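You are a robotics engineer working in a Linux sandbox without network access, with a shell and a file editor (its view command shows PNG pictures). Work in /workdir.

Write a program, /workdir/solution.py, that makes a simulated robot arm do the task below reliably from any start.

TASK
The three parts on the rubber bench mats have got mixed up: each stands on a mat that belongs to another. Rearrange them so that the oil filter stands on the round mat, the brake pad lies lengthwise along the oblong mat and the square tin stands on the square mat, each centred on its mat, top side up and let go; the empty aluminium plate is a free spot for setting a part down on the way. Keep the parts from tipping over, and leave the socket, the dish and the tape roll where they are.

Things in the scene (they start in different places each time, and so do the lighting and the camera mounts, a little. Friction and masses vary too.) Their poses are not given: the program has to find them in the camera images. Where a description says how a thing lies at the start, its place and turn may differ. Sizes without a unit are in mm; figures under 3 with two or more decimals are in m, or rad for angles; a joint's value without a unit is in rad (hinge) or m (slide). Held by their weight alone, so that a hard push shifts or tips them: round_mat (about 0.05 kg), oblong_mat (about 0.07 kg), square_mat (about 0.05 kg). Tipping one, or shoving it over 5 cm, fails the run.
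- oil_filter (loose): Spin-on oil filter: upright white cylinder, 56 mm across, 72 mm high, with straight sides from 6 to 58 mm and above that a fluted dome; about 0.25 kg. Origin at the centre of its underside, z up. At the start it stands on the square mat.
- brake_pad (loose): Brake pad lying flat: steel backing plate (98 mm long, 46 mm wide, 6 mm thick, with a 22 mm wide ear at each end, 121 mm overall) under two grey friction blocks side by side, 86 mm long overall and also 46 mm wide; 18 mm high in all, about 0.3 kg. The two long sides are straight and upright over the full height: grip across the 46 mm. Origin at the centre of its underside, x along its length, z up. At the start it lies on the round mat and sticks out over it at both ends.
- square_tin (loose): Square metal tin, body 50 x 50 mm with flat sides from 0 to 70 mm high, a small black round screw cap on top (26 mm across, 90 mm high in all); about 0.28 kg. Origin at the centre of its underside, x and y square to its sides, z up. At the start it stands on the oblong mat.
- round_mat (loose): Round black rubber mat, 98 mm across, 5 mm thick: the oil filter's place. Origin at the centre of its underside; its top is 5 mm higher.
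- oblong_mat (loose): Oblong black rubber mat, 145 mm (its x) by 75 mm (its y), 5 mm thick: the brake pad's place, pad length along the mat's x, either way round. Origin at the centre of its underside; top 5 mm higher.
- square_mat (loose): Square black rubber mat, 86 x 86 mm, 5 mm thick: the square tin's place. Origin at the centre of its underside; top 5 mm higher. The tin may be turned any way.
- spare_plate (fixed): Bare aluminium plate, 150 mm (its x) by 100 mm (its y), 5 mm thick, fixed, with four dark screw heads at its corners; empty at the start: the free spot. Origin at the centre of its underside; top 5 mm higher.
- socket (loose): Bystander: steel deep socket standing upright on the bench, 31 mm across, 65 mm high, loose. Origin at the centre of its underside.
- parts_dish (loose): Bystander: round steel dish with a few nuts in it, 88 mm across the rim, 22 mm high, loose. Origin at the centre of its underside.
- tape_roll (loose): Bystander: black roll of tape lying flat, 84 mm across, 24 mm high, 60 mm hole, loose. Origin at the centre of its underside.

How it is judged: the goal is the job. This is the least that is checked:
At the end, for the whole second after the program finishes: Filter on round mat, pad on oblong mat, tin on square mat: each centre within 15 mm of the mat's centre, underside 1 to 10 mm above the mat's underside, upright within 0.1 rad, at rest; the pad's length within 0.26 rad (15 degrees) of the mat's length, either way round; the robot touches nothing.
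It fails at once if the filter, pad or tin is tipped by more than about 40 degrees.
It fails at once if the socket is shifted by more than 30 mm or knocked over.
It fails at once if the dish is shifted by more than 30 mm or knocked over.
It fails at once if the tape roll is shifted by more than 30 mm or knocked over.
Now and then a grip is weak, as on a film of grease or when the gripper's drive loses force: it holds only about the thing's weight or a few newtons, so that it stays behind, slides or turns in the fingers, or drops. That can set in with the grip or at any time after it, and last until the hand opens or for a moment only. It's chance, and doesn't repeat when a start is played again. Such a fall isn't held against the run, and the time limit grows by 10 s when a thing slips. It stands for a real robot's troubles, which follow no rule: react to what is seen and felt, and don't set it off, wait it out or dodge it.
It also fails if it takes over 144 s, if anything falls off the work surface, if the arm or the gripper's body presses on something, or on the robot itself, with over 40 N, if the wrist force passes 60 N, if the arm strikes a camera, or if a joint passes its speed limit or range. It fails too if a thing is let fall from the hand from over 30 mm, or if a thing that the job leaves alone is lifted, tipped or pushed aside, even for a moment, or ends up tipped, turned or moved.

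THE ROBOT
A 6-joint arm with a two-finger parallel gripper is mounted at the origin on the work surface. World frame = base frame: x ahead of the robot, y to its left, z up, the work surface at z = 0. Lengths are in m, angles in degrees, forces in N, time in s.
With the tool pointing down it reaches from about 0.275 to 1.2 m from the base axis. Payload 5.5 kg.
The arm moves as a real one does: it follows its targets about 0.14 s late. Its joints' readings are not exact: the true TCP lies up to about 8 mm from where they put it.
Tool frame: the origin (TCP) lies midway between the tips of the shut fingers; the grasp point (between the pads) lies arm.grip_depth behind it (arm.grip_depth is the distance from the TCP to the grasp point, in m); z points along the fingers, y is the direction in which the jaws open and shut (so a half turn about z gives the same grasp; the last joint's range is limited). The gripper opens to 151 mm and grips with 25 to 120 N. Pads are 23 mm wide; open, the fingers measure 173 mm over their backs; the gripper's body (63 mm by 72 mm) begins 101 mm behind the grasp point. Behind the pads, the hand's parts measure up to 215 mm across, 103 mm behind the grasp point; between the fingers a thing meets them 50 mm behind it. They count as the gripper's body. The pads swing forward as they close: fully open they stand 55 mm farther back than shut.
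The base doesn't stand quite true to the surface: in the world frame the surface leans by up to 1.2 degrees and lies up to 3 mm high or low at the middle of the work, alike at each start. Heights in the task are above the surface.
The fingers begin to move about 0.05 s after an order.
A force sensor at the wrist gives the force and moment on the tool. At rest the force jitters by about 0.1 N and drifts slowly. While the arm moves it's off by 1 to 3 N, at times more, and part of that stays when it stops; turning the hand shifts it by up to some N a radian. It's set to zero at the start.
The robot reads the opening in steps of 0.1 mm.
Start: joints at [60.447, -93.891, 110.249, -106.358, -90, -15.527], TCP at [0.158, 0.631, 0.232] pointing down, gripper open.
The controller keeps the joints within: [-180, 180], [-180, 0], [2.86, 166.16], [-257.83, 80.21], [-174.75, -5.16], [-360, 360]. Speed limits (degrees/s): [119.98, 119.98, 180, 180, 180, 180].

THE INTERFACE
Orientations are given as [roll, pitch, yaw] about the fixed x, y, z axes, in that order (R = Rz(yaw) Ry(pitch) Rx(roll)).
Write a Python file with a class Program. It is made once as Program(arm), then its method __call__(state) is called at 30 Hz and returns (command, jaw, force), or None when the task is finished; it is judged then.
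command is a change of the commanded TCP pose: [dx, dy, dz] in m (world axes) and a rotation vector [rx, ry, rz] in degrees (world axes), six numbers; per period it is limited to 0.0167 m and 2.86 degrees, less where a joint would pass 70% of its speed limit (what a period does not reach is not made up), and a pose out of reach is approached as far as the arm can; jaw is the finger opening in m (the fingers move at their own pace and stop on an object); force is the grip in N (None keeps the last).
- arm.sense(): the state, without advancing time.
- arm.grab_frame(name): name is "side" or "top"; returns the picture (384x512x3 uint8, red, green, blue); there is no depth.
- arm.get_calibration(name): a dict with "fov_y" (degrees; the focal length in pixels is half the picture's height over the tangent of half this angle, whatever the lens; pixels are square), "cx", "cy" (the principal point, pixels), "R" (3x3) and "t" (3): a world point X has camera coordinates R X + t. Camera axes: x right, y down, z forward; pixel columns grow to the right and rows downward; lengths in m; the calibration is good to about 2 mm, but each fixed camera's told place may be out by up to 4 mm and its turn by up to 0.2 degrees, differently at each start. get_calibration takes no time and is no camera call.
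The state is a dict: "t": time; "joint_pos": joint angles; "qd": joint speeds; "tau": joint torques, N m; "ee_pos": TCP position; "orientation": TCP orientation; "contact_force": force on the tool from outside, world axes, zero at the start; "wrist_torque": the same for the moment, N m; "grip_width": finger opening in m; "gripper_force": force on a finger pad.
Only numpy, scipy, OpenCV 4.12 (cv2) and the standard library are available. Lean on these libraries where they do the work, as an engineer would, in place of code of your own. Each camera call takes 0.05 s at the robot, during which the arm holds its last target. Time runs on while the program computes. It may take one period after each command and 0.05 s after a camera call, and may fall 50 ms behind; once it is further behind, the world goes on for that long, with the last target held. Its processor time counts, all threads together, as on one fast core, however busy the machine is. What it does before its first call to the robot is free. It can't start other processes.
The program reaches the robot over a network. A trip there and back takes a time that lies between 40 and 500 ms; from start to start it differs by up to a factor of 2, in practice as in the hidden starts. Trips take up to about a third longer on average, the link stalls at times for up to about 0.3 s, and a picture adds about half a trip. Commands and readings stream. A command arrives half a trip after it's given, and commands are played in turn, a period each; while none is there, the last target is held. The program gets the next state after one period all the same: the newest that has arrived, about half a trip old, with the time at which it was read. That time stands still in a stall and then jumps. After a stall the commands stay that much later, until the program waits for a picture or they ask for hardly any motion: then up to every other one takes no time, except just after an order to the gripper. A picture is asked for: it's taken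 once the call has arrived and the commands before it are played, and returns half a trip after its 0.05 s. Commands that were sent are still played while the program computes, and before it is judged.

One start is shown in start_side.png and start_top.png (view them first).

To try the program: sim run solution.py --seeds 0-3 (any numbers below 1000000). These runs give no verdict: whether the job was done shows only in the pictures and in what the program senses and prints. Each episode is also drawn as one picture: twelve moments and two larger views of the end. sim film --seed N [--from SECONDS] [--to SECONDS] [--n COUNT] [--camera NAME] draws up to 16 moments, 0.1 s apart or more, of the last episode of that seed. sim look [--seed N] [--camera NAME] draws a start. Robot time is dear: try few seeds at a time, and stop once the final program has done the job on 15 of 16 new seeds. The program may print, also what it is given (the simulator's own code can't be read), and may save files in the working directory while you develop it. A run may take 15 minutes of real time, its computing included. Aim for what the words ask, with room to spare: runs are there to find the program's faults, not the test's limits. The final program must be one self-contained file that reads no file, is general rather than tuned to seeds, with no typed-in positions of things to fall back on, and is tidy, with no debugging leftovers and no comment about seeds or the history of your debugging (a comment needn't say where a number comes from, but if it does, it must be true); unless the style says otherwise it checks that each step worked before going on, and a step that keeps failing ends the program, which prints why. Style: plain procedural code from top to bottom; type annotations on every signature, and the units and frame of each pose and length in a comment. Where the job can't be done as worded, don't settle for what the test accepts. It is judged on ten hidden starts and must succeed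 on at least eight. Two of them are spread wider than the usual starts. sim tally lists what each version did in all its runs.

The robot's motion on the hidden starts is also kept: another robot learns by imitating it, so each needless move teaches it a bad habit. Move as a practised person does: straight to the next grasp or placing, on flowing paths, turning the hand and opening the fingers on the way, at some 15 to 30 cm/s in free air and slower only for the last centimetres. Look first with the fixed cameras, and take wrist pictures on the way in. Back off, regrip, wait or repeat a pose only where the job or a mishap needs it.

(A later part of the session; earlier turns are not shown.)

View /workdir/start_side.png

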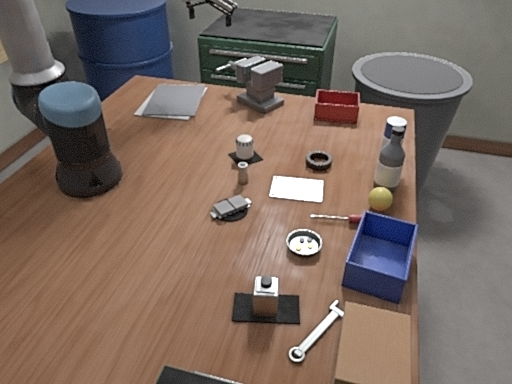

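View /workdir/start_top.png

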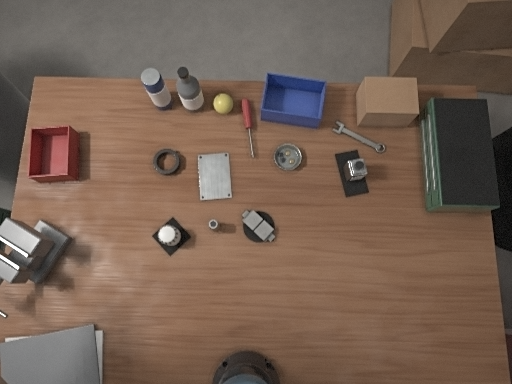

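```bash
cd /workdir; cat > solution.py <<'E'
"""Put the oil filter, the brake pad and the square tin on their own mats.

Both fixed cameras locate everything by fitting each thing's known outline to the edges in the pictures. One part is
parked on the spare plate, which frees the mats in turn. The grip is watched through the finger opening, each set-down
is felt with the wrist force, and each placed part is looked at while the fingers close on the next one.

A pose is [x, y, z, yaw] in the world (robot base) frame, m and rad: for a thing, of the centre of its underside;
for the hand, of the TCP as the arm reads it, pointing down, with the jaws closing across the yaw direction.
"""
from dataclasses import dataclass, field
from typing import Any, Callable, Generator, NamedTuple

import cv2
import numpy as np
from scipy import ndimage

cv2.setNumThreads(1)

Array = np.ndarray
Poses = dict[str, Array]
Command = tuple[list[float], float, float]
Steps = Generator[Command, None, Any]


class GiveUp(Exception):
    """The job cannot go on; the message says why."""


# ------------------------------------------------------------------ the bench and the things on it

# The surface as z = a x + b y + c (m, world frame), measured with the two cameras.
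SURFACE = np.array([0.004, 0.002, -0.0007])
# The arm's reading minus the place the cameras see, as READING_ERROR @ [x, y, 1] (m, world frame).
READING_ERROR = np.array([[0.0, 0.0, 0.0], [0.0, 0.0, 0.0], [0.0097, -0.0025, -0.0064]])
MAT_TOP = 0.005  # m, top of a mat or of the plate above the surface


class Solid(NamedTuple):
    """An upright box or cylinder; lengths in m, in the frame of the thing it belongs to."""
    half_x: float  # half the length, or the radius
    half_y: float  # half the width; 0 for a cylinder
    bottom: float
    top: float
    tone: int = 0  # -1 darker than what is around it, +1 lighter, 0 either
    x: float = 0.0  # its centre along the thing's x


class Grasp(NamedTuple):
    """How a part is held; lengths in m."""
    width: float  # between the pads
    height: float  # TCP above the part's underside
    lift: float  # straight up before moving on: enough for the fingers to clear a part that stays behind


SHAPES = {
    "filter": [Solid(0.028, 0, 0.005, 0.058), Solid(0.023, 0, 0.058, 0.068, 1)],
    "pad": [Solid(0.049, 0.023, 0, 0.006), Solid(0.0605, 0.011, 0, 0.006),
            Solid(0.0205, 0.023, 0.006, 0.018, 1, -0.0225), Solid(0.0205, 0.023, 0.006, 0.018, 1, 0.0225)],
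    "tin": [Solid(0.0245, 0.0245, 0, 0.069), Solid(0.013, 0, 0.078, 0.090, -1)],
    "round_mat": [Solid(0.049, 0, 0, MAT_TOP, -1)],
    "oblong_mat": [Solid(0.0725, 0.0375, 0, MAT_TOP, -1)],
    "square_mat": [Solid(0.043, 0.043, 0, MAT_TOP, -1)],
    "plate": [Solid(0.075, 0.050, 0, MAT_TOP)],
    "socket": [Solid(0.0155, 0, 0, 0.065), Solid(0.010, 0, 0.064, 0.065, -1)],
    "dish": [Solid(0.044, 0, 0.019, 0.022)],
    "tape": [Solid(0.042, 0, 0, 0.024, -1)],
}
# The turn (rad) after which a thing looks the same; round things are not listed.
PERIOD = {"pad": np.pi, "oblong_mat": np.pi, "plate": np.pi, "tin": np.pi / 2, "square_mat": np.pi / 2}
GRASPS = {"filter": Grasp(0.056, 0.027, 0.040), "pad": Grasp(0.046, 0.001, 0.025), "tin": Grasp(0.050, 0.038, 0.048)}
START_MAT = {"filter": "square_mat", "pad": "round_mat", "tin": "oblong_mat"}
HOME_MAT = {"filter": "round_mat", "pad": "oblong_mat", "tin": "square_mat"}
SPOTS = ("plate", "oblong_mat", "round_mat", "square_mat")
BYSTANDERS = ("dish", "tape", "socket")

CELL = 0.004  # m, side of a cell in the plan of the bench
PLAN_X, PLAN_Y = np.meshgrid(np.arange(0.20, 1.02, CELL), np.arange(-0.66, 0.72, CELL), indexing="ij")  # m, world


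def surface_z(x: Array | float, y: Array | float) -> Array | float:
    """Height of the work surface at x, y; m, world frame."""
    return SURFACE[0] * x + SURFACE[1] * y + SURFACE[2]


PLAN = np.dstack([PLAN_X, PLAN_Y, surface_z(PLAN_X, PLAN_Y)])  # the cells' centres on the surface; m, world frame


def turn(yaw: float) -> Array:
    """The 3x3 rotation about z by yaw (rad)."""
    c, s = np.cos(yaw), np.sin(yaw)
    return np.array([[c, -s, 0], [s, c, 0], [0, 0, 1]])


def wrap(angle: float, period: float) -> float:
    """The angle (rad) brought within half a period (rad) of zero."""
    return (angle + period / 2) % period - period / 2


def apart(a: Array, b: Array) -> float:
    """Level distance (m) between two poses or points of one frame."""
    return float(np.linalg.norm(a[:2] - b[:2]))


def local(pose: Array, points: Array) -> Array:
    """World points (m) in the frame of a thing at pose."""
    return (points - pose[:3]) @ turn(pose[3])


def gap_to(solid: Solid, points: Array) -> Array:
    """Level distance (m, negative inside) from points (m, the thing's frame) to the solid's outline."""
    x, y = points[..., 0] - solid.x, points[..., 1]
    if solid.half_y == 0:
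        return np.hypot(x, y) - solid.half_x
    dx, dy = np.abs(x) - solid.half_x, np.abs(y) - solid.half_y
    return np.hypot(np.maximum(dx, 0), np.maximum(dy, 0)) + np.minimum(np.maximum(dx, dy), 0)


def footprint(name: str, pose: Array, margin: float) -> Array:
    """Which plan cells the thing at pose covers when grown by margin (m)."""
    covered = (np.abs(PLAN_X - pose[0]) < 0.1 + margin) & (np.abs(PLAN_Y - pose[1]) < 0.1 + margin)
    points = local(pose, PLAN[covered])
    covered[covered] = np.min([gap_to(solid, points) for solid in SHAPES[name]], axis=0) < margin
    return covered


def resting(pose: Array, poses: Poses) -> Array:
    """A part's pose with its height set to that of the mat, plate or bare bench under it."""
    raised = any(gap_to(SHAPES[spot][0], local(poses[spot], pose[:3])) < 0.005 for spot in SPOTS)
    return np.array([pose[0], pose[1], surface_z(pose[0], pose[1]) + MAT_TOP * raised, pose[3]])


# ------------------------------------------------------------------ seeing

GREY, DARK, LIGHT = range(3)
MIN_TEMPLATE_SCORE = 0.25
MIN_EDGE_SCORE = 0.30


class View(NamedTuple):
    """One picture, prepared for matching."""
    matrix: Array  # 3x4, from world points (m) to pixels
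    eye: Array  # the camera's place; m, world frame
    cues: Array  # per pixel, 0 to 1: GREY (not wood-coloured), DARK grey, LIGHT grey
    slope: Array  # per pixel: gradient of the brightness relative to the wood's, along columns and rows
    behind_arm: Array  # per pixel: 1 where the arm may be in the way


def project(matrix: Array, points: Array) -> Array:
    """Pixels (column, row) of world points (m)."""
    image = points @ matrix[:, :3].T + matrix[:, 3]
    return (image[..., :2] / image[..., 2:]).astype(np.float32)


def arm_limbs(state: dict[str, Any]) -> list[tuple[Array, Array, float]]:
    """The arm as rods: two ends (m, world frame) and a radius (m) each."""
    swing, shoulder, elbow = np.radians(state["joint_pos"][:3])
    out, left, up = turn(swing).T
    root = 0.18 * up
    knee = root + 0.613 * (np.cos(shoulder) * out - np.sin(shoulder) * up)
    wrist = knee + 0.572 * (np.cos(shoulder + elbow) * out - np.sin(shoulder + elbow) * up)
    tcp = np.asarray(state["ee_pos"])
    cuff = np.array([tcp[0], tcp[1], wrist[2]])
    return [(root + 0.176 * left, knee + 0.176 * left, 0.085), (knee + 0.04 * left, wrist + 0.04 * left, 0.075),
            (wrist, wrist + 0.174 * left, 0.065), (wrist + 0.174 * left, cuff, 0.065),
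            (cuff, tcp + 0.065 * up, 0.06)]


def make_view(picture: Array, calibration: dict[str, Any], shift: Array, state: dict[str, Any]) -> View:
    """Prepare a picture; shift (m, world frame) corrects the camera's told place."""
    focal = picture.shape[0] / 2 / np.tan(np.radians(calibration["fov_y"]) / 2)
    lens = np.array([[focal, 0, calibration["cx"]], [0, focal, calibration["cy"]], [0, 0, 1]])
    rotation = np.asarray(calibration["R"])
    eye = -rotation.T @ calibration["t"] + shift
    matrix = lens @ np.c_[rotation, -rotation @ eye]

    # Brightness and warmth (red minus blue) are taken relative to the wood nearby, which cancels the lighting.
    red, green, blue = cv2.split(picture.astype(np.float32))
    brightness, warmth = (red + green + blue) / 3, red - blue
    woody = ((warmth > 0.25 * brightness) & (warmth < 0.8 * brightness)).astype(np.float32)
    share = cv2.blur(woody, (61, 61)) + 1e-3
    brightness, warmth = (c * share / (cv2.blur(c * woody, (61, 61)) + 1e-3 * float(c[woody > 0].mean()))
                          for c in (brightness, warmth))
    grey = np.clip((0.85 - warmth) / 0.55, 0, 1)
    light = np.clip((brightness - 0.7) / 0.3, 0, 1)
    slope = cv2.merge(np.gradient(cv2.GaussianBlur(brightness, (0, 0), 0.7))[::-1])

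    behind_arm = np.zeros(grey.shape, np.uint8)
    for a, b, radius in arm_limbs(state):
        for point in np.linspace(a, b, 12):
            depth = rotation[2] @ (point - eye)
            cv2.circle(behind_arm, project(matrix, point).astype(int).tolist(), int(focal * radius / depth), 1, -1)
    return View(matrix, eye, cv2.merge([grey, grey * (1 - light), grey * light]), slope, behind_arm)


def plan_cues(view: View, height: float) -> Array:
    """The view's cues as they fall on the plan cells raised by height (m)."""
    return cv2.remap(view.cues, project(view.matrix, PLAN + [0, 0, height]), None, cv2.INTER_LINEAR)


def template(name: str, yaw: float) -> Array:
    """Weights on the cues that favour the thing as it is at the start, seen from above and turned by yaw (rad)."""
    solid = SHAPES[name][0]
    cells = int((np.hypot(solid.half_x, solid.half_y) + 0.02) / CELL)
    x, y = np.mgrid[-cells:cells + 1, -cells:cells + 1] * CELL
    points = np.dstack([x, y, 0 * x]) @ turn(yaw)  # m, the thing's frame
    gap, radius, aside = gap_to(solid, points), np.hypot(x, y), np.abs(points[..., 1])
    inside, around = gap < -0.003, (gap > 0.005) & (gap < 0.017)
    areas = {
        "plate": [(LIGHT, 1, inside), (LIGHT, 1, inside & (gap > -0.012)), (GREY, -1, around)],
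        "oblong_mat": [(GREY, 1, inside), (DARK, 1, inside & (radius > 0.05)), (GREY, -1, around)],
        "square_mat": [(DARK, 1, inside & (radius > 0.038)), (LIGHT, 1, radius < 0.022), (GREY, -1, around)],
        "round_mat": [(DARK, 1, inside & (aside > 0.03)), (LIGHT, 1, (radius < 0.05) & (aside < 0.016)),
                      (GREY, -1, around & (aside > 0.02))],
        "dish": [(GREY, 1, inside), (LIGHT, 1, inside), (GREY, -1, around)],
        "tape": [(GREY, 1, inside & (radius > 0.031)), (GREY, -0.5, radius < 0.018), (GREY, -0.5, around)],
        "socket": [(GREY, 1, inside), (GREY, -1, around & (gap > 0.008))],
    }[name]
    weights = np.zeros(x.shape + (3,), np.float32)
    for cue, weight, area in areas:
        weights[area, cue] += weight / area.sum()
    return weights / sum(max(weight, 0) for _, weight, _ in areas)


def candidates(top: View, name: str, taken: Array) -> list[tuple[Array, float]]:
    """The likeliest rough poses of a mat, the plate or a bystander off the taken plan cells, with their scores."""
    cues = plan_cues(top, SHAPES[name][0].top)
    period = PERIOD.get("pad" if name == "round_mat" else name)
    yaws = np.arange(0, period - 0.01, np.pi / 12) if period else [0.0]
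    scores = []
    for yaw in yaws:
        weights = template(name, yaw)
        scores.append(np.pad(cv2.matchTemplate(cues, weights, cv2.TM_CCORR), len(weights) // 2))
    best, which = np.max(scores, axis=0) * ~taken, np.argmax(scores, axis=0)
    peaks = np.argwhere((best == ndimage.maximum_filter(best, 15)) & (best > max(MIN_TEMPLATE_SCORE, best.max() - 0.2)))
    found = [(np.append(PLAN[i, j], yaws[which[i, j]]), float(best[i, j])) for i, j in peaks]
    return sorted(found, key=lambda candidate: -candidate[1])[:6]


def edge_points(solid: Solid, eye: Array) -> tuple[Array, Array, Array]:
    """Points (m) on the edges that face a camera at eye (m), their tangents and outward normals; the thing's frame."""
    if solid.half_y == 0:
        angle = np.linspace(0, 2 * np.pi, max(20, int(solid.half_x * 1500)), endpoint=False)
        normals = np.c_[np.cos(angle), np.sin(angle), 0 * angle]
        ring = normals * solid.half_x
        side = np.array([-eye[1], eye[0], 0]) / np.hypot(eye[0], eye[1])
        posts = [(sign * side * solid.half_x, sign * side) for sign in (-1, 1)]
    else:
        corners = np.array([[1, -1, 0], [1, 1, 0], [-1, 1, 0], [-1, -1, 0]]) * [solid.half_x, solid.half_y, 0]
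        outward = np.array([[1.0, 0, 0], [0, 1, 0], [-1, 0, 0], [0, -1, 0]])
        sides = [np.linspace(a, b, int(np.linalg.norm(b - a) / 0.004) + 2)[1:-1]
                 for a, b in zip(corners, np.roll(corners, -1, axis=0))]
        ring = np.vstack(sides)
        normals = np.repeat(outward, [len(side) for side in sides], axis=0)
        seen = np.sum(outward * (eye - corners), axis=1) > 0
        posts = [(corners[k], outward[k] + outward[k - 1]) for k in range(4) if seen[k] != seen[k - 1]]
    tangents = normals[:, [1, 0, 2]] * [-1, 1, 0]
    front = np.sum(normals * (eye - ring), axis=1) > 0
    upper = ~front if solid.top - solid.bottom < 0.007 or solid.half_y == 0 else np.ones_like(front)
    edges = [(ring[upper] + [0, 0, solid.top], tangents[upper], normals[upper]),
             (ring[front] + [0, 0, solid.bottom], tangents[front], normals[front])]
    heights = np.arange(solid.bottom + 0.004, solid.top - 0.003, 0.004 * np.linalg.norm(eye) / np.hypot(*eye[:2]))
    upward = np.tile([0, 0, 1], (len(heights), 1))
    edges += [(post + heights[:, None] * upward, upward, normal + 0 * upward) for post, normal in posts]
    points, tangents, normals = (np.vstack(column) for column in zip(*edges))
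    return points + [solid.x, 0, 0], tangents, normals


def hidden(points: Array, eye: Array, name: str, pose: Array, margin: float) -> Array:
    """Which world points (m) the thing at pose, grown by margin (m), hides from a camera at eye (m, world frame)."""
    points, eye = local(pose, points), local(pose, eye)
    result = np.zeros(len(points), bool)
    for solid in SHAPES[name]:
        heights = np.linspace(solid.bottom, solid.top, 2 + int((solid.top - solid.bottom) / 0.01))[:, None]
        along = (heights - points[:, 2]) / (eye[2] - points[:, 2])
        inside = gap_to(solid, points + along[..., None] * (eye - points)) < margin
        result |= np.any(inside & (along > 0.0015), axis=0)
    return result


def visible_edges(view: View, name: str, pose: Array, poses: Poses) -> tuple[Array, Array, Array, float]:
    """The thing's edge points in sight (pixels), their outward normals, their tones and the share that is in sight."""
    edges = [edge_points(solid, local(pose, view.eye)) for solid in SHAPES[name]]
    tones = np.repeat([solid.tone for solid in SHAPES[name]], [len(edge[0]) for edge in edges])
    points, tangents, normals = (np.vstack(column) @ turn(pose[3]).T for column in zip(*edges))
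    points = points + pose[:3]
    pixels = project(view.matrix, points)
    own = ~hidden(points, view.eye, name, pose, -0.001)
    keep = own & (cv2.remap(view.behind_arm, pixels[None], None, cv2.INTER_NEAREST, borderValue=1)[0] == 0)
    for other, other_pose in poses.items():
        if other != name and other not in SPOTS and apart(other_pose, pose) < 0.25:
            keep &= ~hidden(points, view.eye, other, other_pose, 0.003)
    across = (project(view.matrix, points + 0.01 * tangents) - pixels)[:, ::-1] * [1, -1]
    across *= np.sign(np.sum(across * (project(view.matrix, points + 0.01 * normals) - pixels), axis=1))[:, None]
    across /= np.linalg.norm(across, axis=1, keepdims=True) + 1e-9
    return pixels[keep], across[keep].astype(np.float32), tones[keep], keep.sum() / own.sum()


def edge_scores(views: list[View], name: str, pose: Array, shifts: Array, poses: Poses) -> Array:
    """How well (0 to 1) the thing's edges fit the pictures at pose plus each of the shifts (m, world frame)."""
    total, count = np.zeros(len(shifts)), 1
    for view in views:
        pixels, across, tones, share = visible_edges(view, name, pose, poses)
        if share == 0:
            continue
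        moves = project(view.matrix, pose[:3] + shifts) - project(view.matrix, pose[:3])
        right, down = cv2.split(cv2.remap(view.slope, pixels + moves[:, None], None, cv2.INTER_LINEAR))
        step, stray = right * across[:, 0] + down * across[:, 1], right * across[:, 1] - down * across[:, 0]
        contrast = np.maximum(np.where(tones == 0, np.abs(step), step * -tones.astype(np.float32))
                              - 0.5 * np.abs(stray), 0)
        total += np.sum(contrast / (contrast + 0.08), axis=1)
        count += len(pixels)
    return total / count


def fit(views: list[View], name: str, guess: Array, reach: float, swing: float, poses: Poses) -> tuple[Array, float]:
    """The pose within reach (m) and swing (rad) of guess that best fits the pictures, and its score."""
    pose, score = guess, 0.0
    for step, yaw_step in ((0.002, 0.1), (0.0007, 0.035), (0.0003, 0.015)):  # m, rad
        span = np.arange(-round(reach / step), round(reach / step) + 1) * step
        dx, dy = (a.ravel() for a in np.meshgrid(span, span))
        shifts = np.c_[dx, dy, surface_z(dx, dy) - surface_z(0, 0)]
        turns = round(swing / yaw_step) if name in PERIOD else 0
        trials = [pose + [0, 0, 0, k * yaw_step] for k in range(-turns, turns + 1)]
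        scores = np.array([edge_scores(views, name, trial, shifts, poses) for trial in trials])
        k, s = np.unravel_index(scores.argmax(), scores.shape)
        pose, score = trials[k] + np.append(shifts[s], 0), float(scores[k, s])
        reach, swing = 1.5 * step, 0.6 * yaw_step
    return pose, score


def clear_views(views: list[View], name: str, poses: Poses) -> list[View]:
    """The views that have most of the thing in sight, where it is believed to be."""
    return [view for view in views if visible_edges(view, name, poses[name], poses)[3] > 0.6]


def find_things(top: View) -> Poses:
    """The pose of everything in the start scene, from the top camera alone."""
    poses: Poses = {}
    taken = np.zeros(PLAN_X.shape, bool)
    for name in SPOTS + BYSTANDERS:
        options = []
        for guess, likeness in candidates(top, name, taken):
            found: Poses = {}
            scores = []
            for part in (part for part, mat in START_MAT.items() if mat == name):
                found[part], score = fit([top], part, guess + [0, 0, MAT_TOP, 0], 0.024,
                                         0.8 if part == "tin" else 0.3, {})
                scores.append(score)
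            found[name], score = fit([top], name, guess, 0.012, 0.2, found)
            options.append((likeness + min(scores + [score]), found))
        if not options:
            raise GiveUp(f"cannot find the {name}")
        poses |= max(options, key=lambda option: option[0])[1]
        taken |= footprint(name, poses[name], 0.02)
    return poses


def clutter_heights(views: list[View], poses: Poses) -> Array:
    """Per plan cell, the greatest height (m above the surface) that other things on the bench can have there."""
    standing = plan_cues(views[0], 0)[..., GREY] > 0.75
    for name, pose in poses.items():
        standing[standing] = ~hidden(PLAN[standing] - [0, 0, 0.003], views[0].eye, name, pose, 0.012)
    standing = ndimage.binary_opening(standing)
    heights = np.zeros(PLAN_X.shape)
    for height in np.arange(0.01, 0.195, 0.01):
        if not standing.any():
            break
        heights[standing] = height
        pixels = [project(view.matrix, PLAN[standing] + [0, 0, height])[None] for view in views]
        standing[standing] = np.all([cv2.remap(view.cues, p, None, cv2.INTER_LINEAR)[0, :, GREY] > 0.5
                                     for view, p in zip(views, pixels)], axis=0)
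    return heights


# ------------------------------------------------------------------ what is known

CAMERAS = ("top", "side")
SIDE_TRUST = np.array([0.5, 0.3, 0.0])  # weight of the side camera's calibration along world x, y, z


@dataclass
class Robot:
    """The arm and what it was last told."""
    arm: Any
    state: dict[str, Any]
    target: Array  # commanded hand pose
    jaw: float  # m, commanded finger opening
    loads: list[float] = field(default_factory=list)  # N, the upward wrist force in each period so far


@dataclass
class Scene:
    """What is believed about the bench."""
    poses: Poses
    shifts: list[Array]  # m, world frame: correction to each camera's told place
    clutter: Array  # m above the surface, per plan cell
    unchecked: set[str] = field(default_factory=set)  # parts not seen since the hand had them
    lost: set[str] = field(default_factory=set)  # parts that have to be searched for


def look(robot: Robot, shifts: list[Array]) -> list[View]:
    """Take a picture with each camera; shifts (m, world frame) correct the cameras' told places."""
    pictures = [robot.arm.grab_frame(name) for name in CAMERAS]
    state = robot.arm.sense()
    return [make_view(picture, robot.arm.get_calibration(name), shift, state)
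            for name, picture, shift in zip(CAMERAS, pictures, shifts)]


def shifted(view: View, shift: Array) -> View:
    """The view with its camera's place corrected by shift (m, world frame)."""
    lens = view.matrix[:, :3]
    return view._replace(matrix=np.c_[lens, -lens @ (view.eye + shift)], eye=view.eye + shift)


def survey(robot: Robot) -> Scene:
    """Locate everything, and split the two cameras' disagreement about the mats between them."""
    top, side = look(robot, [np.zeros(3)] * 2)
    poses = find_things(top)
    mismatch = np.median([(fit([side], mat, poses[mat], 0.024, 0, poses)[0] - poses[mat])[:3]
                          for mat in HOME_MAT.values()], axis=0) * [1, 1, 0]
    shifts = [mismatch * SIDE_TRUST, mismatch * (SIDE_TRUST - 1)]
    views = [shifted(top, shifts[0]), shifted(side, shifts[1])]
    poses = {name: pose + np.append(shifts[0], 0) for name, pose in poses.items()}
    for name in poses:
        poses[name], score = fit(views, name, poses[name], 0.006, 0.1, poses)
        if score < MIN_EDGE_SCORE and name not in BYSTANDERS:
            raise GiveUp(f"cannot make out the {name}")
    return Scene(poses, shifts, clutter_heights(views, poses))


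def review(robot: Robot, scene: Scene, mats: list[str]) -> None:
    """Measure the unchecked parts and the given mats where they are in sight; note the parts that are not there."""
    views = look(robot, scene.shifts)
    for name in sorted(scene.unchecked) + mats:
        usable = clear_views(views, name, scene.poses)
        if usable:
            pose, score = fit(usable, name, scene.poses[name], 0.014, 0.1, scene.poses)
            if score >= MIN_EDGE_SCORE and apart(pose, scene.poses[name]) < 0.014:
                scene.poses[name] = pose
            elif name in GRASPS:
                scene.lost.add(name)
            scene.unchecked.discard(name)


# ------------------------------------------------------------------ planning the hand's way

RATE = 30  # commands per s
TRAVEL_SPEED, CLIMB_SPEED, LANDING_SPEED = 0.28, 0.20, 0.035  # m/s
TURN_SPEED = 1.2  # rad/s
LANDING = 0.012  # m, the slow last stretch of a descent
SIDE_ROOM = 0.012  # m kept beside things in passing
YAW_LIMIT = 4.2  # rad either way; keeps the last joint within its range


def hand_at(pose: Array, height: float, yaw: float) -> Array:
    """The hand pose with the given yaw (rad) whose TCP is truly at height (m) above a thing's origin."""
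    return np.append(pose[:3] + [0, 0, height] + READING_ERROR @ [pose[0], pose[1], 1], yaw)


def hand_solids(opening: float) -> list[Solid]:
    """The fingertips and the linkage above them at an opening (m); m, in the frame of the hand pose."""
    return [Solid(0.012, opening / 2 + 0.012, 0.003, 0.04), Solid(0.031, opening / 2 + 0.032, 0.04, 0.3)]


def obstacles(scene: Scene, skip: str | None) -> Array:
    """Points (m, world frame) on top of everything that stands on the bench, except the part named skip."""
    heights = scene.clutter.copy()
    for name, pose in scene.poses.items():
        if name != skip and name not in SPOTS:
            covered = footprint(name, pose, CELL / 2)
            heights[covered] = np.maximum(heights[covered], MAT_TOP + SHAPES[name][-1].top)
    return PLAN[heights > 0] + np.outer(heights[heights > 0], [0, 0, 1])


def near(points: Array, pose: Array) -> Array:
    """Those of the world points (m) that the hand could touch at pose, in the frame of that pose."""
    return local(pose, points[(np.abs(points[:, 0] - pose[0]) < 0.14) & (np.abs(points[:, 1] - pose[1]) < 0.14)])


def room(points: Array, hand: Array, opening: float) -> float:
    """Level clearance (m) between the obstacle points (m, world frame) and the hand at a pose and opening (m)."""
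    points = near(points, hand)
    return min(gap_to(solid, points[points[:, 2] > solid.bottom - 0.006]).min(initial=0.1)
               for solid in hand_solids(opening))


def opening_for(points: Array, hand: Array, width: float, spare: float) -> float:
    """A finger opening (m) up to spare (m) more than width (m); less where the obstacle points are close."""
    return width + float(np.clip(room(points, hand, width), 0.010, spare))


def choose_hand_poses(points: Array, part: str, source: Array, spot: Array, yaw_now: float) -> tuple[Array, Array]:
    """Hand poses to take the part at source and set it down on spot, with little turning and room for the fingers."""
    grasp = GRASPS[part]

    def cheapest(pose: Array, height: float, period: float | None, yaw_before: float) -> Array:
        first = yaw_before + (wrap(pose[3] - yaw_before, period) if period else 0)
        turns = np.arange(-2, 3) * period if period else np.arange(-6, 7) * np.pi / 12
        hands = [hand_at(pose, height, yaw) for yaw in first + turns if abs(yaw) < YAW_LIMIT]
        return min(hands, key=lambda hand: abs(hand[3] - yaw_before)
                   + 120 * max(0.0, 0.015 - room(points, hand, grasp.width + 0.03)))

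    take = cheapest(source, grasp.height, PERIOD.get(part), yaw_now)
    return take, cheapest(spot, MAT_TOP + grasp.height, np.pi if part == "pad" else None, take[3])


def stroke(legs: list[tuple[float, float]], ramp: float) -> Array:
    """Progress (0 to 1) per period over legs of (share of the way, duration in s), smoothed over ramp (s)."""
    counts = [max(1, round(duration * RATE)) for _, duration in legs]
    speeds = np.repeat([share / count for (share, _), count in zip(legs, counts)], counts)
    progress = np.cumsum(np.convolve(speeds, np.hanning(round(ramp * RATE) + 2)[1:-1]))
    return progress / progress[-1]


def plan_path(start: Array, goal: Array, points: Array, solids: list[Solid], headroom: float,
              lift: float = 0.0) -> Array:
    """Hand poses, one per period, on a single arc from start to goal.

    The solids (hand frame) pass headroom (m) over the obstacle points (m, world frame), and the hand rises by
    lift (m) before it moves on. The rise, the traverse and the descent overlap as far as that allows.
    """
    length = apart(start, goal) + 0.06 * abs(goal[3] - start[3])  # m, the way of the hand's outer parts
    stations = np.linspace(0, 1, int(length / 0.01) + 2)
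    floor = np.interp(stations, [0, 1], [min(start[2], goal[2] + 0.1) + lift, goal[2] + 0.015])
    for k, station in enumerate(stations):
        pose = start + station * (goal - start)
        around = near(points, pose)
        for solid in solids:
            tallest = around[gap_to(solid, around) < SIDE_ROOM, 2].max(initial=-1)
            floor[k] = max(floor[k], pose[2] + tallest + headroom - solid.bottom)
    top = max(start[2], floor.max() + 0.012)

    across = stroke([(1, max(apart(start, goal) / TRAVEL_SPEED, abs(goal[3] - start[3]) / TURN_SPEED))], 0.6)
    rise = (top - start[2]) * stroke([(1, (top - start[2]) / CLIMB_SPEED)], 0.4)
    drop = top - goal[2]
    fall = drop * stroke([(drop - LANDING, (drop - LANDING) / CLIMB_SPEED), (LANDING, LANDING / LANDING_SPEED)], 0.35)
    needed, ticks = np.interp(across, stations, floor), np.arange(len(across))
    left, coming = across * length > 0.0015, (1 - across) * length > 0.0015
    across_at = np.max((np.searchsorted(start[2] + rise, needed) - ticks)[left], initial=0)
    fall_at = np.max((across_at + ticks - np.searchsorted(fall, top - needed))[coming], initial=len(rise) - 4)

    clock = np.arange(max(across_at + len(across), fall_at + len(fall)))
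    path = start + np.outer(np.interp(clock - across_at, ticks, across, left=0), goal - start)
    path[:, 2] = (start[2] + np.interp(clock, np.arange(len(rise)), rise)
                  - np.interp(clock - fall_at, np.arange(len(fall)), fall, left=0))
    return path


# ------------------------------------------------------------------ moving, gripping, feeling

GRIP_FORCE = 25.0  # N
BUMP_FORCE = 8.0  # N, well above the force sensor's error in motion
TOUCH_FORCE = 2.0  # N
WIDTH_SLACK = 0.005  # m, by which the finger opening may differ from a held part's width
EMPTY_WIDTH = 0.012  # m, below this the fingers hold nothing


def step(robot: Robot, pose: Array) -> Steps:
    """Send the hand to a pose within one period."""
    change, robot.target = pose - robot.target, pose.copy()
    yield [*change[:3], 0.0, 0.0, np.degrees(change[3])], robot.jaw, GRIP_FORCE
    robot.loads.append(robot.state["contact_force"][2])


def wait_until(robot: Robot, done: Callable[[], bool], timeout: float) -> Steps:
    """Hold still until done() or for timeout (s); returns done()."""
    end = robot.state["t"] + timeout
    while not done() and robot.state["t"] < end:
        yield from step(robot, robot.target)
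    return done()


def bumped(robot: Robot) -> bool:
    """Whether something has just begun to push the hand up."""
    return len(robot.loads) > 15 and robot.loads[-1] - np.median(robot.loads[-15:]) > BUMP_FORCE


def follow(robot: Robot, path: Array, trouble: Callable[[], bool] = lambda: False) -> Steps:
    """Move through the hand poses of path; returns False if a bump or trouble() cut it short."""
    for pose in path:
        yield from step(robot, pose)
        if trouble():
            return False
        if bumped(robot) and robot.target[2] < robot.state["ee_pos"][2]:
            yield from ease_off(robot)
            return False
    return True


def ease_off(robot: Robot) -> Steps:
    """Take back the part of a descent that the arm has not made yet."""
    height = robot.state["ee_pos"][2] + 0.001
    while robot.target[2] < height - 1e-6:
        yield from step(robot, robot.target + [0, 0, min(height - robot.target[2], 0.008), 0])


def rise_to(robot: Robot, height: float) -> Steps:
    """Move straight up to a TCP height (m, world frame)."""
    start, way = robot.target, max(height - robot.target[2], 0.0)
    for progress in stroke([(1, way / CLIMB_SPEED)], 0.4):
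        yield from step(robot, start + [0, 0, progress * way, 0])


def settle_fingers(robot: Robot) -> Steps:
    """Wait until the closing fingers have stopped; returns their opening (m)."""
    readings = {}

    def still() -> bool:
        readings[robot.state["t"]] = robot.state["grip_width"]
        last = list(readings.values())[-3:]
        return len(last) == 3 and np.ptp(last) < 0.0004

    yield from wait_until(robot, still, 1.5)
    return robot.state["grip_width"]


def feel_down(robot: Robot, lowest: float, free_load: float) -> Steps:
    """Lower the held part until it is borne; returns False if the TCP gets to lowest (m, world frame) first.

    free_load (N) is the upward wrist force while the part hangs free. The target stays close to the arm's
    reading, which limits the pressure however late the readings come.
    """
    end = robot.state["t"] + 15
    while robot.loads[-1] - free_load < TOUCH_FORCE:
        height = robot.state["ee_pos"][2]
        if height < lowest or robot.state["grip_width"] < EMPTY_WIDTH or robot.state["t"] > end:
            return False
        yield from step(robot, robot.target - [0, 0, np.clip(robot.target[2] - height + 0.0012, 0, 0.0003), 0])
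    return True


def take(robot: Robot, scene: Scene, part: str, spot: str, hand: Array) -> Steps:
    """Grip the part at a hand pose; returns whether it is held. The last move is checked while the fingers close."""
    width = GRASPS[part].width
    opening = opening_for(obstacles(scene, part), hand, width, 0.030)
    path = plan_path(robot.target, hand, obstacles(scene, None), hand_solids(max(opening, robot.jaw)), 0.012)
    clear = int(np.argmax(np.linalg.norm(path[:, :2] - robot.target[:2], axis=1) > 0.01))
    if not (yield from follow(robot, path[:clear])):
        return False
    robot.jaw = opening
    if not (yield from follow(robot, path[clear:])):
        return False
    robot.jaw = 0.0
    yield from step(robot, robot.target)
    if scene.unchecked - {part}:
        scene.unchecked.discard(part)
        review(robot, scene, [spot] if spot != "plate" else [])
    yield from wait_until(robot, lambda: robot.state["grip_width"] < width + WIDTH_SLACK, 1.0)
    if abs((yield from settle_fingers(robot)) - width) < WIDTH_SLACK:
        return True
    yield from let_go(robot, opening)
    return False


def carry(robot: Robot, scene: Scene, part: str, hand: Array) -> Steps:
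    """Carry the held part to a hand pose and set it down there; returns False if it got away."""
    grasp, points = GRASPS[part], obstacles(scene, part)
    reach = max(np.hypot(abs(solid.x) + solid.half_x, solid.half_y) for solid in SHAPES[part])
    sag = 0.0  # m, how far the part may have slid down
    for _ in range(3):
        width = robot.state["grip_width"]
        load = Solid(reach, grasp.width / 2 if part == "pad" else 0, -grasp.height - sag, 0)
        path = plan_path(robot.target, hand + [0, 0, sag + 0.001, 0], points, hand_solids(grasp.width) + [load],
                         0.025, grasp.lift)

        def slipped() -> bool:
            return robot.state["grip_width"] < width - WIDTH_SLACK

        yield from follow(robot, path, slipped)
        free_load = float(np.median(robot.loads[-20:]))
        if not slipped():
            if apart(robot.target, hand) > 0.005:
                continue
            if (yield from feel_down(robot, hand[2] - 0.008, free_load)) or not slipped():
                return True
        scene.poses[part] = resting(np.append(robot.state["ee_pos"], scene.poses[part][3]), scene.poses)
        if (yield from settle_fingers(robot)) < EMPTY_WIDTH:
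            return False
        sag = SHAPES[part][-1].top - grasp.height
    raise GiveUp(f"cannot bring the {part} to its place")


def let_go(robot: Robot, opening: float) -> Steps:
    """Open the fingers to opening (m), and wait until they are well on their way."""
    enough = min(robot.state["grip_width"] + 0.005, opening - 0.002)
    robot.jaw = opening
    if not (yield from wait_until(robot, lambda: robot.state["grip_width"] > enough, 2.0)):
        raise GiveUp("the fingers do not open")


# ------------------------------------------------------------------ the job

CENTRED = 0.009  # m, largest accepted distance of a part from its mat's centre
ALIGNED = 0.14  # rad, largest accepted turn of the pad on its mat
MAX_TRIES = 5  # moves of any one part


def is_home(part: str, poses: Poses) -> bool:
    """Whether the part stands well on its own mat."""
    pose, mat = poses[part], poses[HOME_MAT[part]]
    return apart(pose, mat) < CENTRED and (part != "pad" or abs(wrap(pose[3] - mat[3], np.pi)) < ALIGNED)


def is_free(spot: str, part: str, poses: Poses) -> bool:
    """Whether no other part is where the part would stand on the spot."""
    needed = footprint(part, poses[spot], 0.012)
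    return not any((needed & footprint(other, poses[other], 0)).any() for other in GRASPS if other != part)


def next_move(poses: Poses, hand: Array) -> tuple[str, str] | None:
    """The part to move next from a hand pose and the spot it goes to; None when all are home."""
    astray = [part for part in GRASPS if not is_home(part, poses)]
    if not astray:
        return None
    ready = [part for part in astray if is_free(HOME_MAT[part], part, poses)]
    if ready:
        part = min(ready, key=lambda name: apart(hand, poses[name]))
        return part, HOME_MAT[part]
    parkable = [part for part in astray if is_free("plate", part, poses) and apart(poses[part], poses["plate"]) > 0.02]
    if not parkable:
        raise GiveUp("no free spot to move a part to")
    owner = {mat: part for part, mat in HOME_MAT.items()}

    def round_trip(parked: str) -> float:
        second = owner[START_MAT[parked]]
        third = owner[START_MAT[second]]
        stops = [parked, "plate", second, HOME_MAT[second], third, HOME_MAT[third], "plate", HOME_MAT[parked]]
        way = [hand] + [poses[stop] for stop in stops]
        return sum(apart(a, b) for a, b in zip(way, way[1:]))

    return min(parkable, key=round_trip), "plate"


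def lift_clear(robot: Robot, part: str, poses: Poses) -> Steps:
    """Raise the hand off the part, far enough for the side camera to see it."""
    yield from rise_to(robot, poses[part][2] + SHAPES[part][-1].top + 0.06)


def move_part(robot: Robot, scene: Scene, part: str, spot: str) -> Steps:
    """One attempt to move a part to a spot; the scene is updated with what came of it."""
    source, points = scene.poses[part], obstacles(scene, part)
    grip, _ = choose_hand_poses(points, part, source, scene.poses[spot], robot.target[3])
    if (yield from take(robot, scene, part, spot, grip)):
        _, release = choose_hand_poses(points, part, source, scene.poses[spot], grip[3])
        if (yield from carry(robot, scene, part, release)):
            yield from let_go(robot, opening_for(points, release, GRASPS[part].width, 0.024))
            scene.poses[part] = resting(np.append(scene.poses[spot][:3], source[3] + release[3] - grip[3]), scene.poses)
            scene.unchecked.add(part)
            return
        print(f"the {part} slipped out of the fingers")
    else:
        print(f"could not grip the {part}")
    yield from lift_clear(robot, part, scene.poses)
    if apart(scene.poses[part], source) < 0.015:
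        scene.poses[part] = source
        scene.unchecked.add(part)
        review(robot, scene, [])
    else:
        scene.lost.add(part)
    scene.lost |= scene.unchecked & {part}


def search(robot: Robot, scene: Scene, part: str) -> Steps:
    """Swing the arm out of both cameras' way and look for a part around where it was last known."""
    last = scene.poses[part]
    for swing, reach in ((0.55, 0.06), (0.75, 0.14)):  # rad about the base, m
        aside = np.append(turn(np.arctan2(last[1], last[0]) + swing) @ [0.45, 0, 0.22], robot.target[3])
        yield from follow(robot, plan_path(robot.target, aside, obstacles(scene, None), hand_solids(0.09), 0.02))
        views = look(robot, scene.shifts)
        pose, _ = fit(views, part, last, reach, PERIOD.get(part, 0) / 2, scene.poses)
        pose, score = fit(views, part, resting(pose, scene.poses), 0.008, 0.1, scene.poses)
        if score >= MIN_EDGE_SCORE:
            scene.poses[part] = pose
            scene.lost.discard(part)
            scene.unchecked.discard(part)
            return
    raise GiveUp(f"cannot find the {part} standing anywhere near where it was")


def do_job(robot: Robot) -> Steps:
    """Move parts until all three are seen on their own mats."""
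    scene = survey(robot)
    tries = dict.fromkeys(GRASPS, 0)
    part = ""
    while True:
        while scene.lost:
            yield from search(robot, scene, min(scene.lost))
        move = next_move(scene.poses, robot.target)
        if move:
            part, spot = move
            tries[part] += 1
            if tries[part] > MAX_TRIES:
                raise GiveUp(f"the {part} is not on its mat after {MAX_TRIES} tries")
            yield from move_part(robot, scene, part, spot)
        elif scene.unchecked:
            yield from lift_clear(robot, part, scene.poses)
            review(robot, scene, [])
            scene.lost |= scene.unchecked
        else:
            break
    offsets = [f"{name} {1000 * apart(scene.poses[name], scene.poses[mat]):.0f} mm" for name, mat in HOME_MAT.items()]
    print("done; seen off centre by:", ", ".join(offsets))


class Program:
    """Plays the job, one command per period."""

    def __init__(self, arm: Any) -> None:
        state = arm.sense()
        hand = np.append(state["ee_pos"], np.radians(state["orientation"][2]))
        self.robot = Robot(arm, state, hand, state["grip_width"])
        self.steps = do_job(self.robot)

    def __call__(self, state: dict[str, Any]) -> Command | None:
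        self.robot.state = state
        try:
            return next(self.steps, None)
        except GiveUp as reason:
            print("stopped:", reason)
            return None
E
cat > dev/ts.py <<'E'
import sys,pickle,time,glob; sys.path.insert(0,'.')
import solution as S
from solution import *
np.set_printoptions(precision=3,suppress=True,linewidth=200)
class Arm:
    def __init__(s,d): s.d=d
    def grab_frame(s,n): return s.d[n]
    def get_calibration(s,n): return s.d[n+'_cal']
    def sense(s): return s.d['state']
if __name__=='__main__':
  T=[]
  for f in sorted(glob.glob('data/s*.pkl'),key=lambda f:int(f[6:-4])):
    d=pickle.load(open(f,'rb')); r=Program(Arm(d)).robot; t=time.process_time()
    sc=survey(r); t=time.process_time()-t
    V=look(r,sc.shifts)
    print(f,round(t,2),' '.join(f"{n[:4]} {'/'.join('%.2f'%fit([v],n,p,.002,0,sc.poses)[1] for v in V)}" for n,p in sc.poses.items()),next_move(sc.poses,r.target))
    im=cv2.remap(d['top'],project(V[0].matrix,PLAN),None,1)[...,::-1].copy()
    o=obstacles(sc,None); im[sc.clutter>0,1]=np.clip(sc.clutter[sc.clutter>0]*1300,0,255); im[sc.clutter>0,0]=255;im[sc.clutter>0,2]=0
    for n,p in sc.poses.items():
        m=footprint(n,p,0.002); im[m&~ndimage.binary_erosion(m)]=(0,255,0) if n!='socket' else (0,0,255)
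    T.append(im[::-1,::-1])
  T+=[T[0]*0]*(-len(T)%4)
  for k in range(0,len(T),24): cv2.imwrite(f'pics/ts{k//24}.png',cv2.resize(np.vstack([np.hstack(T[i:i+4]) for i in range(k,min(k+24,len(T)),4)]),None,fx=1.4,fy=1.4))
E
python3 dev/ts.py
```

View /workdir/pics/ts0.png

```text
data/s0.pkl 0.81 plat 0.80/0.85 tin 0.66/0.50 oblo 0.67/0.67 pad 0.59/0.48 roun 0.70/0.70 filt 0.80/0.62 squa 0.69/0.66 dish 0.47/0.64 tape 0.56/0.65 sock 0.45/0.40 ('tin', 'plate')
data/s1.pkl 0.77 plat 0.80/0.78 tin 0.67/0.52 oblo 0.70/0.73 pad 0.56/0.42 roun 0.68/0.68 filt 0.80/0.68 squa 0.68/0.70 dish 0.45/0.65 tape 0.54/0.67 sock 0.44/0.41 ('pad', 'plate')
data/s2.pkl 0.79 plat 0.84/0.37 tin 0.71/0.48 oblo 0.67/0.69 pad 0.66/0.41 roun 0.69/0.71 filt 0.80/0.71 squa 0.68/0.69 dish 0.48/0.51 tape 0.55/0.56 sock 0.50/0.50 ('tin', 'plate')
data/s3.pkl 0.79 plat 0.83/0.63 tin 0.71/0.50 oblo 0.71/0.72 pad 0.62/0.47 roun 0.70/0.50 filt 0.80/0.58 squa 0.66/0.71 dish 0.44/0.70 tape 0.57/0.59 sock 0.43/0.39 ('tin', 'plate')
data/s4.pkl 0.77 plat 0.74/0.43 tin 0.69/0.47 oblo 0.70/0.70 pad 0.59/0.44 roun 0.69/0.63 filt 0.76/0.60 squa 0.65/0.67 dish 0.38/0.35 tape 0.62/0.67 sock 0.44/0.50 ('pad', 'plate')
data/s5.pkl 0.76 plat 0.76/0.79 tin 0.60/0.49 oblo 0.70/0.73 pad 0.61/0.51 roun 0.69/0.76 filt 0.77/0.57 squa 0.68/0.70 dish 0.43/0.63 tape 0.54/0.58 sock 0.43/0.49 ('filter', 'plate')
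data/s6.pkl 0.78 plat 0.80/0.68 tin 0.70/0.44 oblo 0.72/0.70 pad 0.70/0.51 roun 0.68/0.60 filt 0.78/0.64 squa 0.67/0.64 dish 0.56/0.31 tape 0.54/0.46 sock 0.49/0.41 ('filter', 'plate')
data/s7.pkl 0.76 plat 0.61/0.47 tin 0.61/0.45 oblo 0.64/0.73 pad 0.56/0.41 roun 0.67/0.64 filt 0.76/0.61 squa 0.62/0.70 dish 0.35/0.54 tape 0.54/0.69 sock 0.46/0.49 ('tin', 'plate')
data/s8.pkl 0.74 plat 0.76/0.42 tin 0.73/0.53 oblo 0.70/0.68 pad 0.58/0.47 roun 0.70/0.65 filt 0.75/0.62 squa 0.61/0.66 dish 0.60/0.58 tape 0.46/0.58 sock 0.50/0.44 ('tin', 'plate')
data/s9.pkl 0.76 plat 0.74/0.76 tin 0.59/0.40 oblo 0.66/0.62 pad 0.56/0.39 roun 0.64/0.61 filt 0.80/0.50 squa 0.67/0.67 dish 0.51/0.62 tape 0.60/0.59 sock 0.49/0.39 ('pad', 'plate')
data/s10.pkl 0.71 plat 0.80/0.75 tin 0.70/0.39 oblo 0.67/0.63 pad 0.56/0.43 roun 0.67/0.68 filt 0.74/0.51 squa 0.67/0.64 dish 0.40/0.49 tape 0.56/0.66 sock 0.38/0.38 ('filter', 'plate')
data/s11.pkl 0.7 plat 0.60/0.63 tin 0.65/0.38 oblo 0.71/0.68 pad 0.60/0.48 roun 0.69/0.62 filt 0.80/0.64 squa 0.69/0.66 dish 0.57/0.57 tape 0.59/0.64 sock 0.45/0.35 ('tin', 'plate')
data/s12.pkl 0.73 plat 0.83/0.45 tin 0.74/0.42 oblo 0.71/0.72 pad 0.67/0.53 roun 0.66/0.58 filt 0.76/0.64 squa 0.64/0.68 dish 0.70/0.66 tape 0.38/0.71 sock 0.53/0.47 ('tin', 'plate')
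data/s13.pkl 0.77 plat 0.78/0.85 tin 0.68/0.49 oblo 0.67/0.74 pad 0.58/0.38 roun 0.68/0.64 filt 0.79/0.63 squa 0.60/0.75 dish 0.51/0.75 tape 0.48/0.57 sock 0.48/0.41 ('pad', 'plate')
data/s14.pkl 0.73 plat 0.82/0.56 tin 0.57/0.48 oblo 0.68/0.73 pad 0.56/0.50 roun 0.59/0.71 filt 0.77/0.67 squa 0.63/0.72 dish 0.64/0.58 tape 0.49/0.71 sock 0.47/0.44 ('tin', 'plate')
data/s15.pkl 0.75 plat 0.82/0.50 tin 0.71/0.46 oblo 0.68/0.71 pad 0.67/0.49 roun 0.65/0.69 filt 0.79/0.68 squa 0.64/0.70 dish 0.61/0.58 tape 0.43/0.67 sock 0.48/0.44 ('filter', 'plate')
data/s16.pkl 0.76 plat 0.72/0.45 tin 0.66/0.55 oblo 0.72/0.72 pad 0.68/0.48 roun 0.71/0.69 filt 0.79/0.68 squa 0.67/0.73 dish 0.50/0.43 tape 0.57/0.73 sock 0.44/0.53 ('pad', 'plate')
data/s17.pkl 0.76 plat 0.77/0.82 tin 0.73/0.65 oblo 0.65/0.80 pad 0.61/0.53 roun 0.64/0.75 filt 0.77/0.59 squa 0.62/0.69 dish 0.38/0.60 tape 0.46/0.59 sock 0.42/0.42 ('filter', 'plate')
data/s18.pkl 0.76 plat 0.72/0.33 tin 0.65/0.51 oblo 0.72/0.72 pad 0.60/0.45 roun 0.70/0.71 filt 0.79/0.65 squa 0.69/0.71 dish 0.38/0.53 tape 0.52/0.69 sock 0.44/0.55 ('pad', 'plate')
data/s19.pkl 0.76 plat 0.77/0.52 tin 0.72/0.58 oblo 0.67/0.72 pad 0.54/0.39 roun 0.68/0.72 filt 0.74/0.62 squa 0.71/0.73 dish 0.43/0.36 tape 0.47/0.73 sock 0.41/0.45 ('pad', 'plate')
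data/s20.pkl 0.76 plat 0.76/0.31 tin 0.69/0.50 oblo 0.70/0.72 pad 0.57/0.48 roun 0.63/0.61 filt 0.79/0.61 squa 0.71/0.70 dish 0.61/0.65 tape 0.51/0.67 sock 0.48/0.42 ('filter', 'plate')
data/s21.pkl 0.74 plat 0.74/0.50 tin 0.62/0.47 oblo 0.69/0.71 pad 0.63/0.52 roun 0.66/0.70 filt 0.70/0.63 squa 0.64/0.71 dish 0.52/0.41 tape 0.43/0.68 sock 0.42/0.52 ('pad', 'plate')
data/s22.pkl 0.72 plat 0.75/0.69 tin 0.64/0.43 oblo 0.68/0.70 pad 0.61/0.37 roun 0.65/0.65 filt 0.78/0.60 squa 0.67/0.64 dish 0.65/0.62 tape 0.54/0.54 sock 0.46/0.44 ('tin', 'plate')
data/s23.pkl 0.73 plat 0.83/0.64 tin 0.71/0.63 oblo 0.72/0.72 pad 0.54/0.53 roun 0.66/0.69 filt 0.75/0.62 squa 0.66/0.69 dish 0.62/0.58 tape 0.54/0.68 sock 0.47/0.39 ('filter', 'plate')
```

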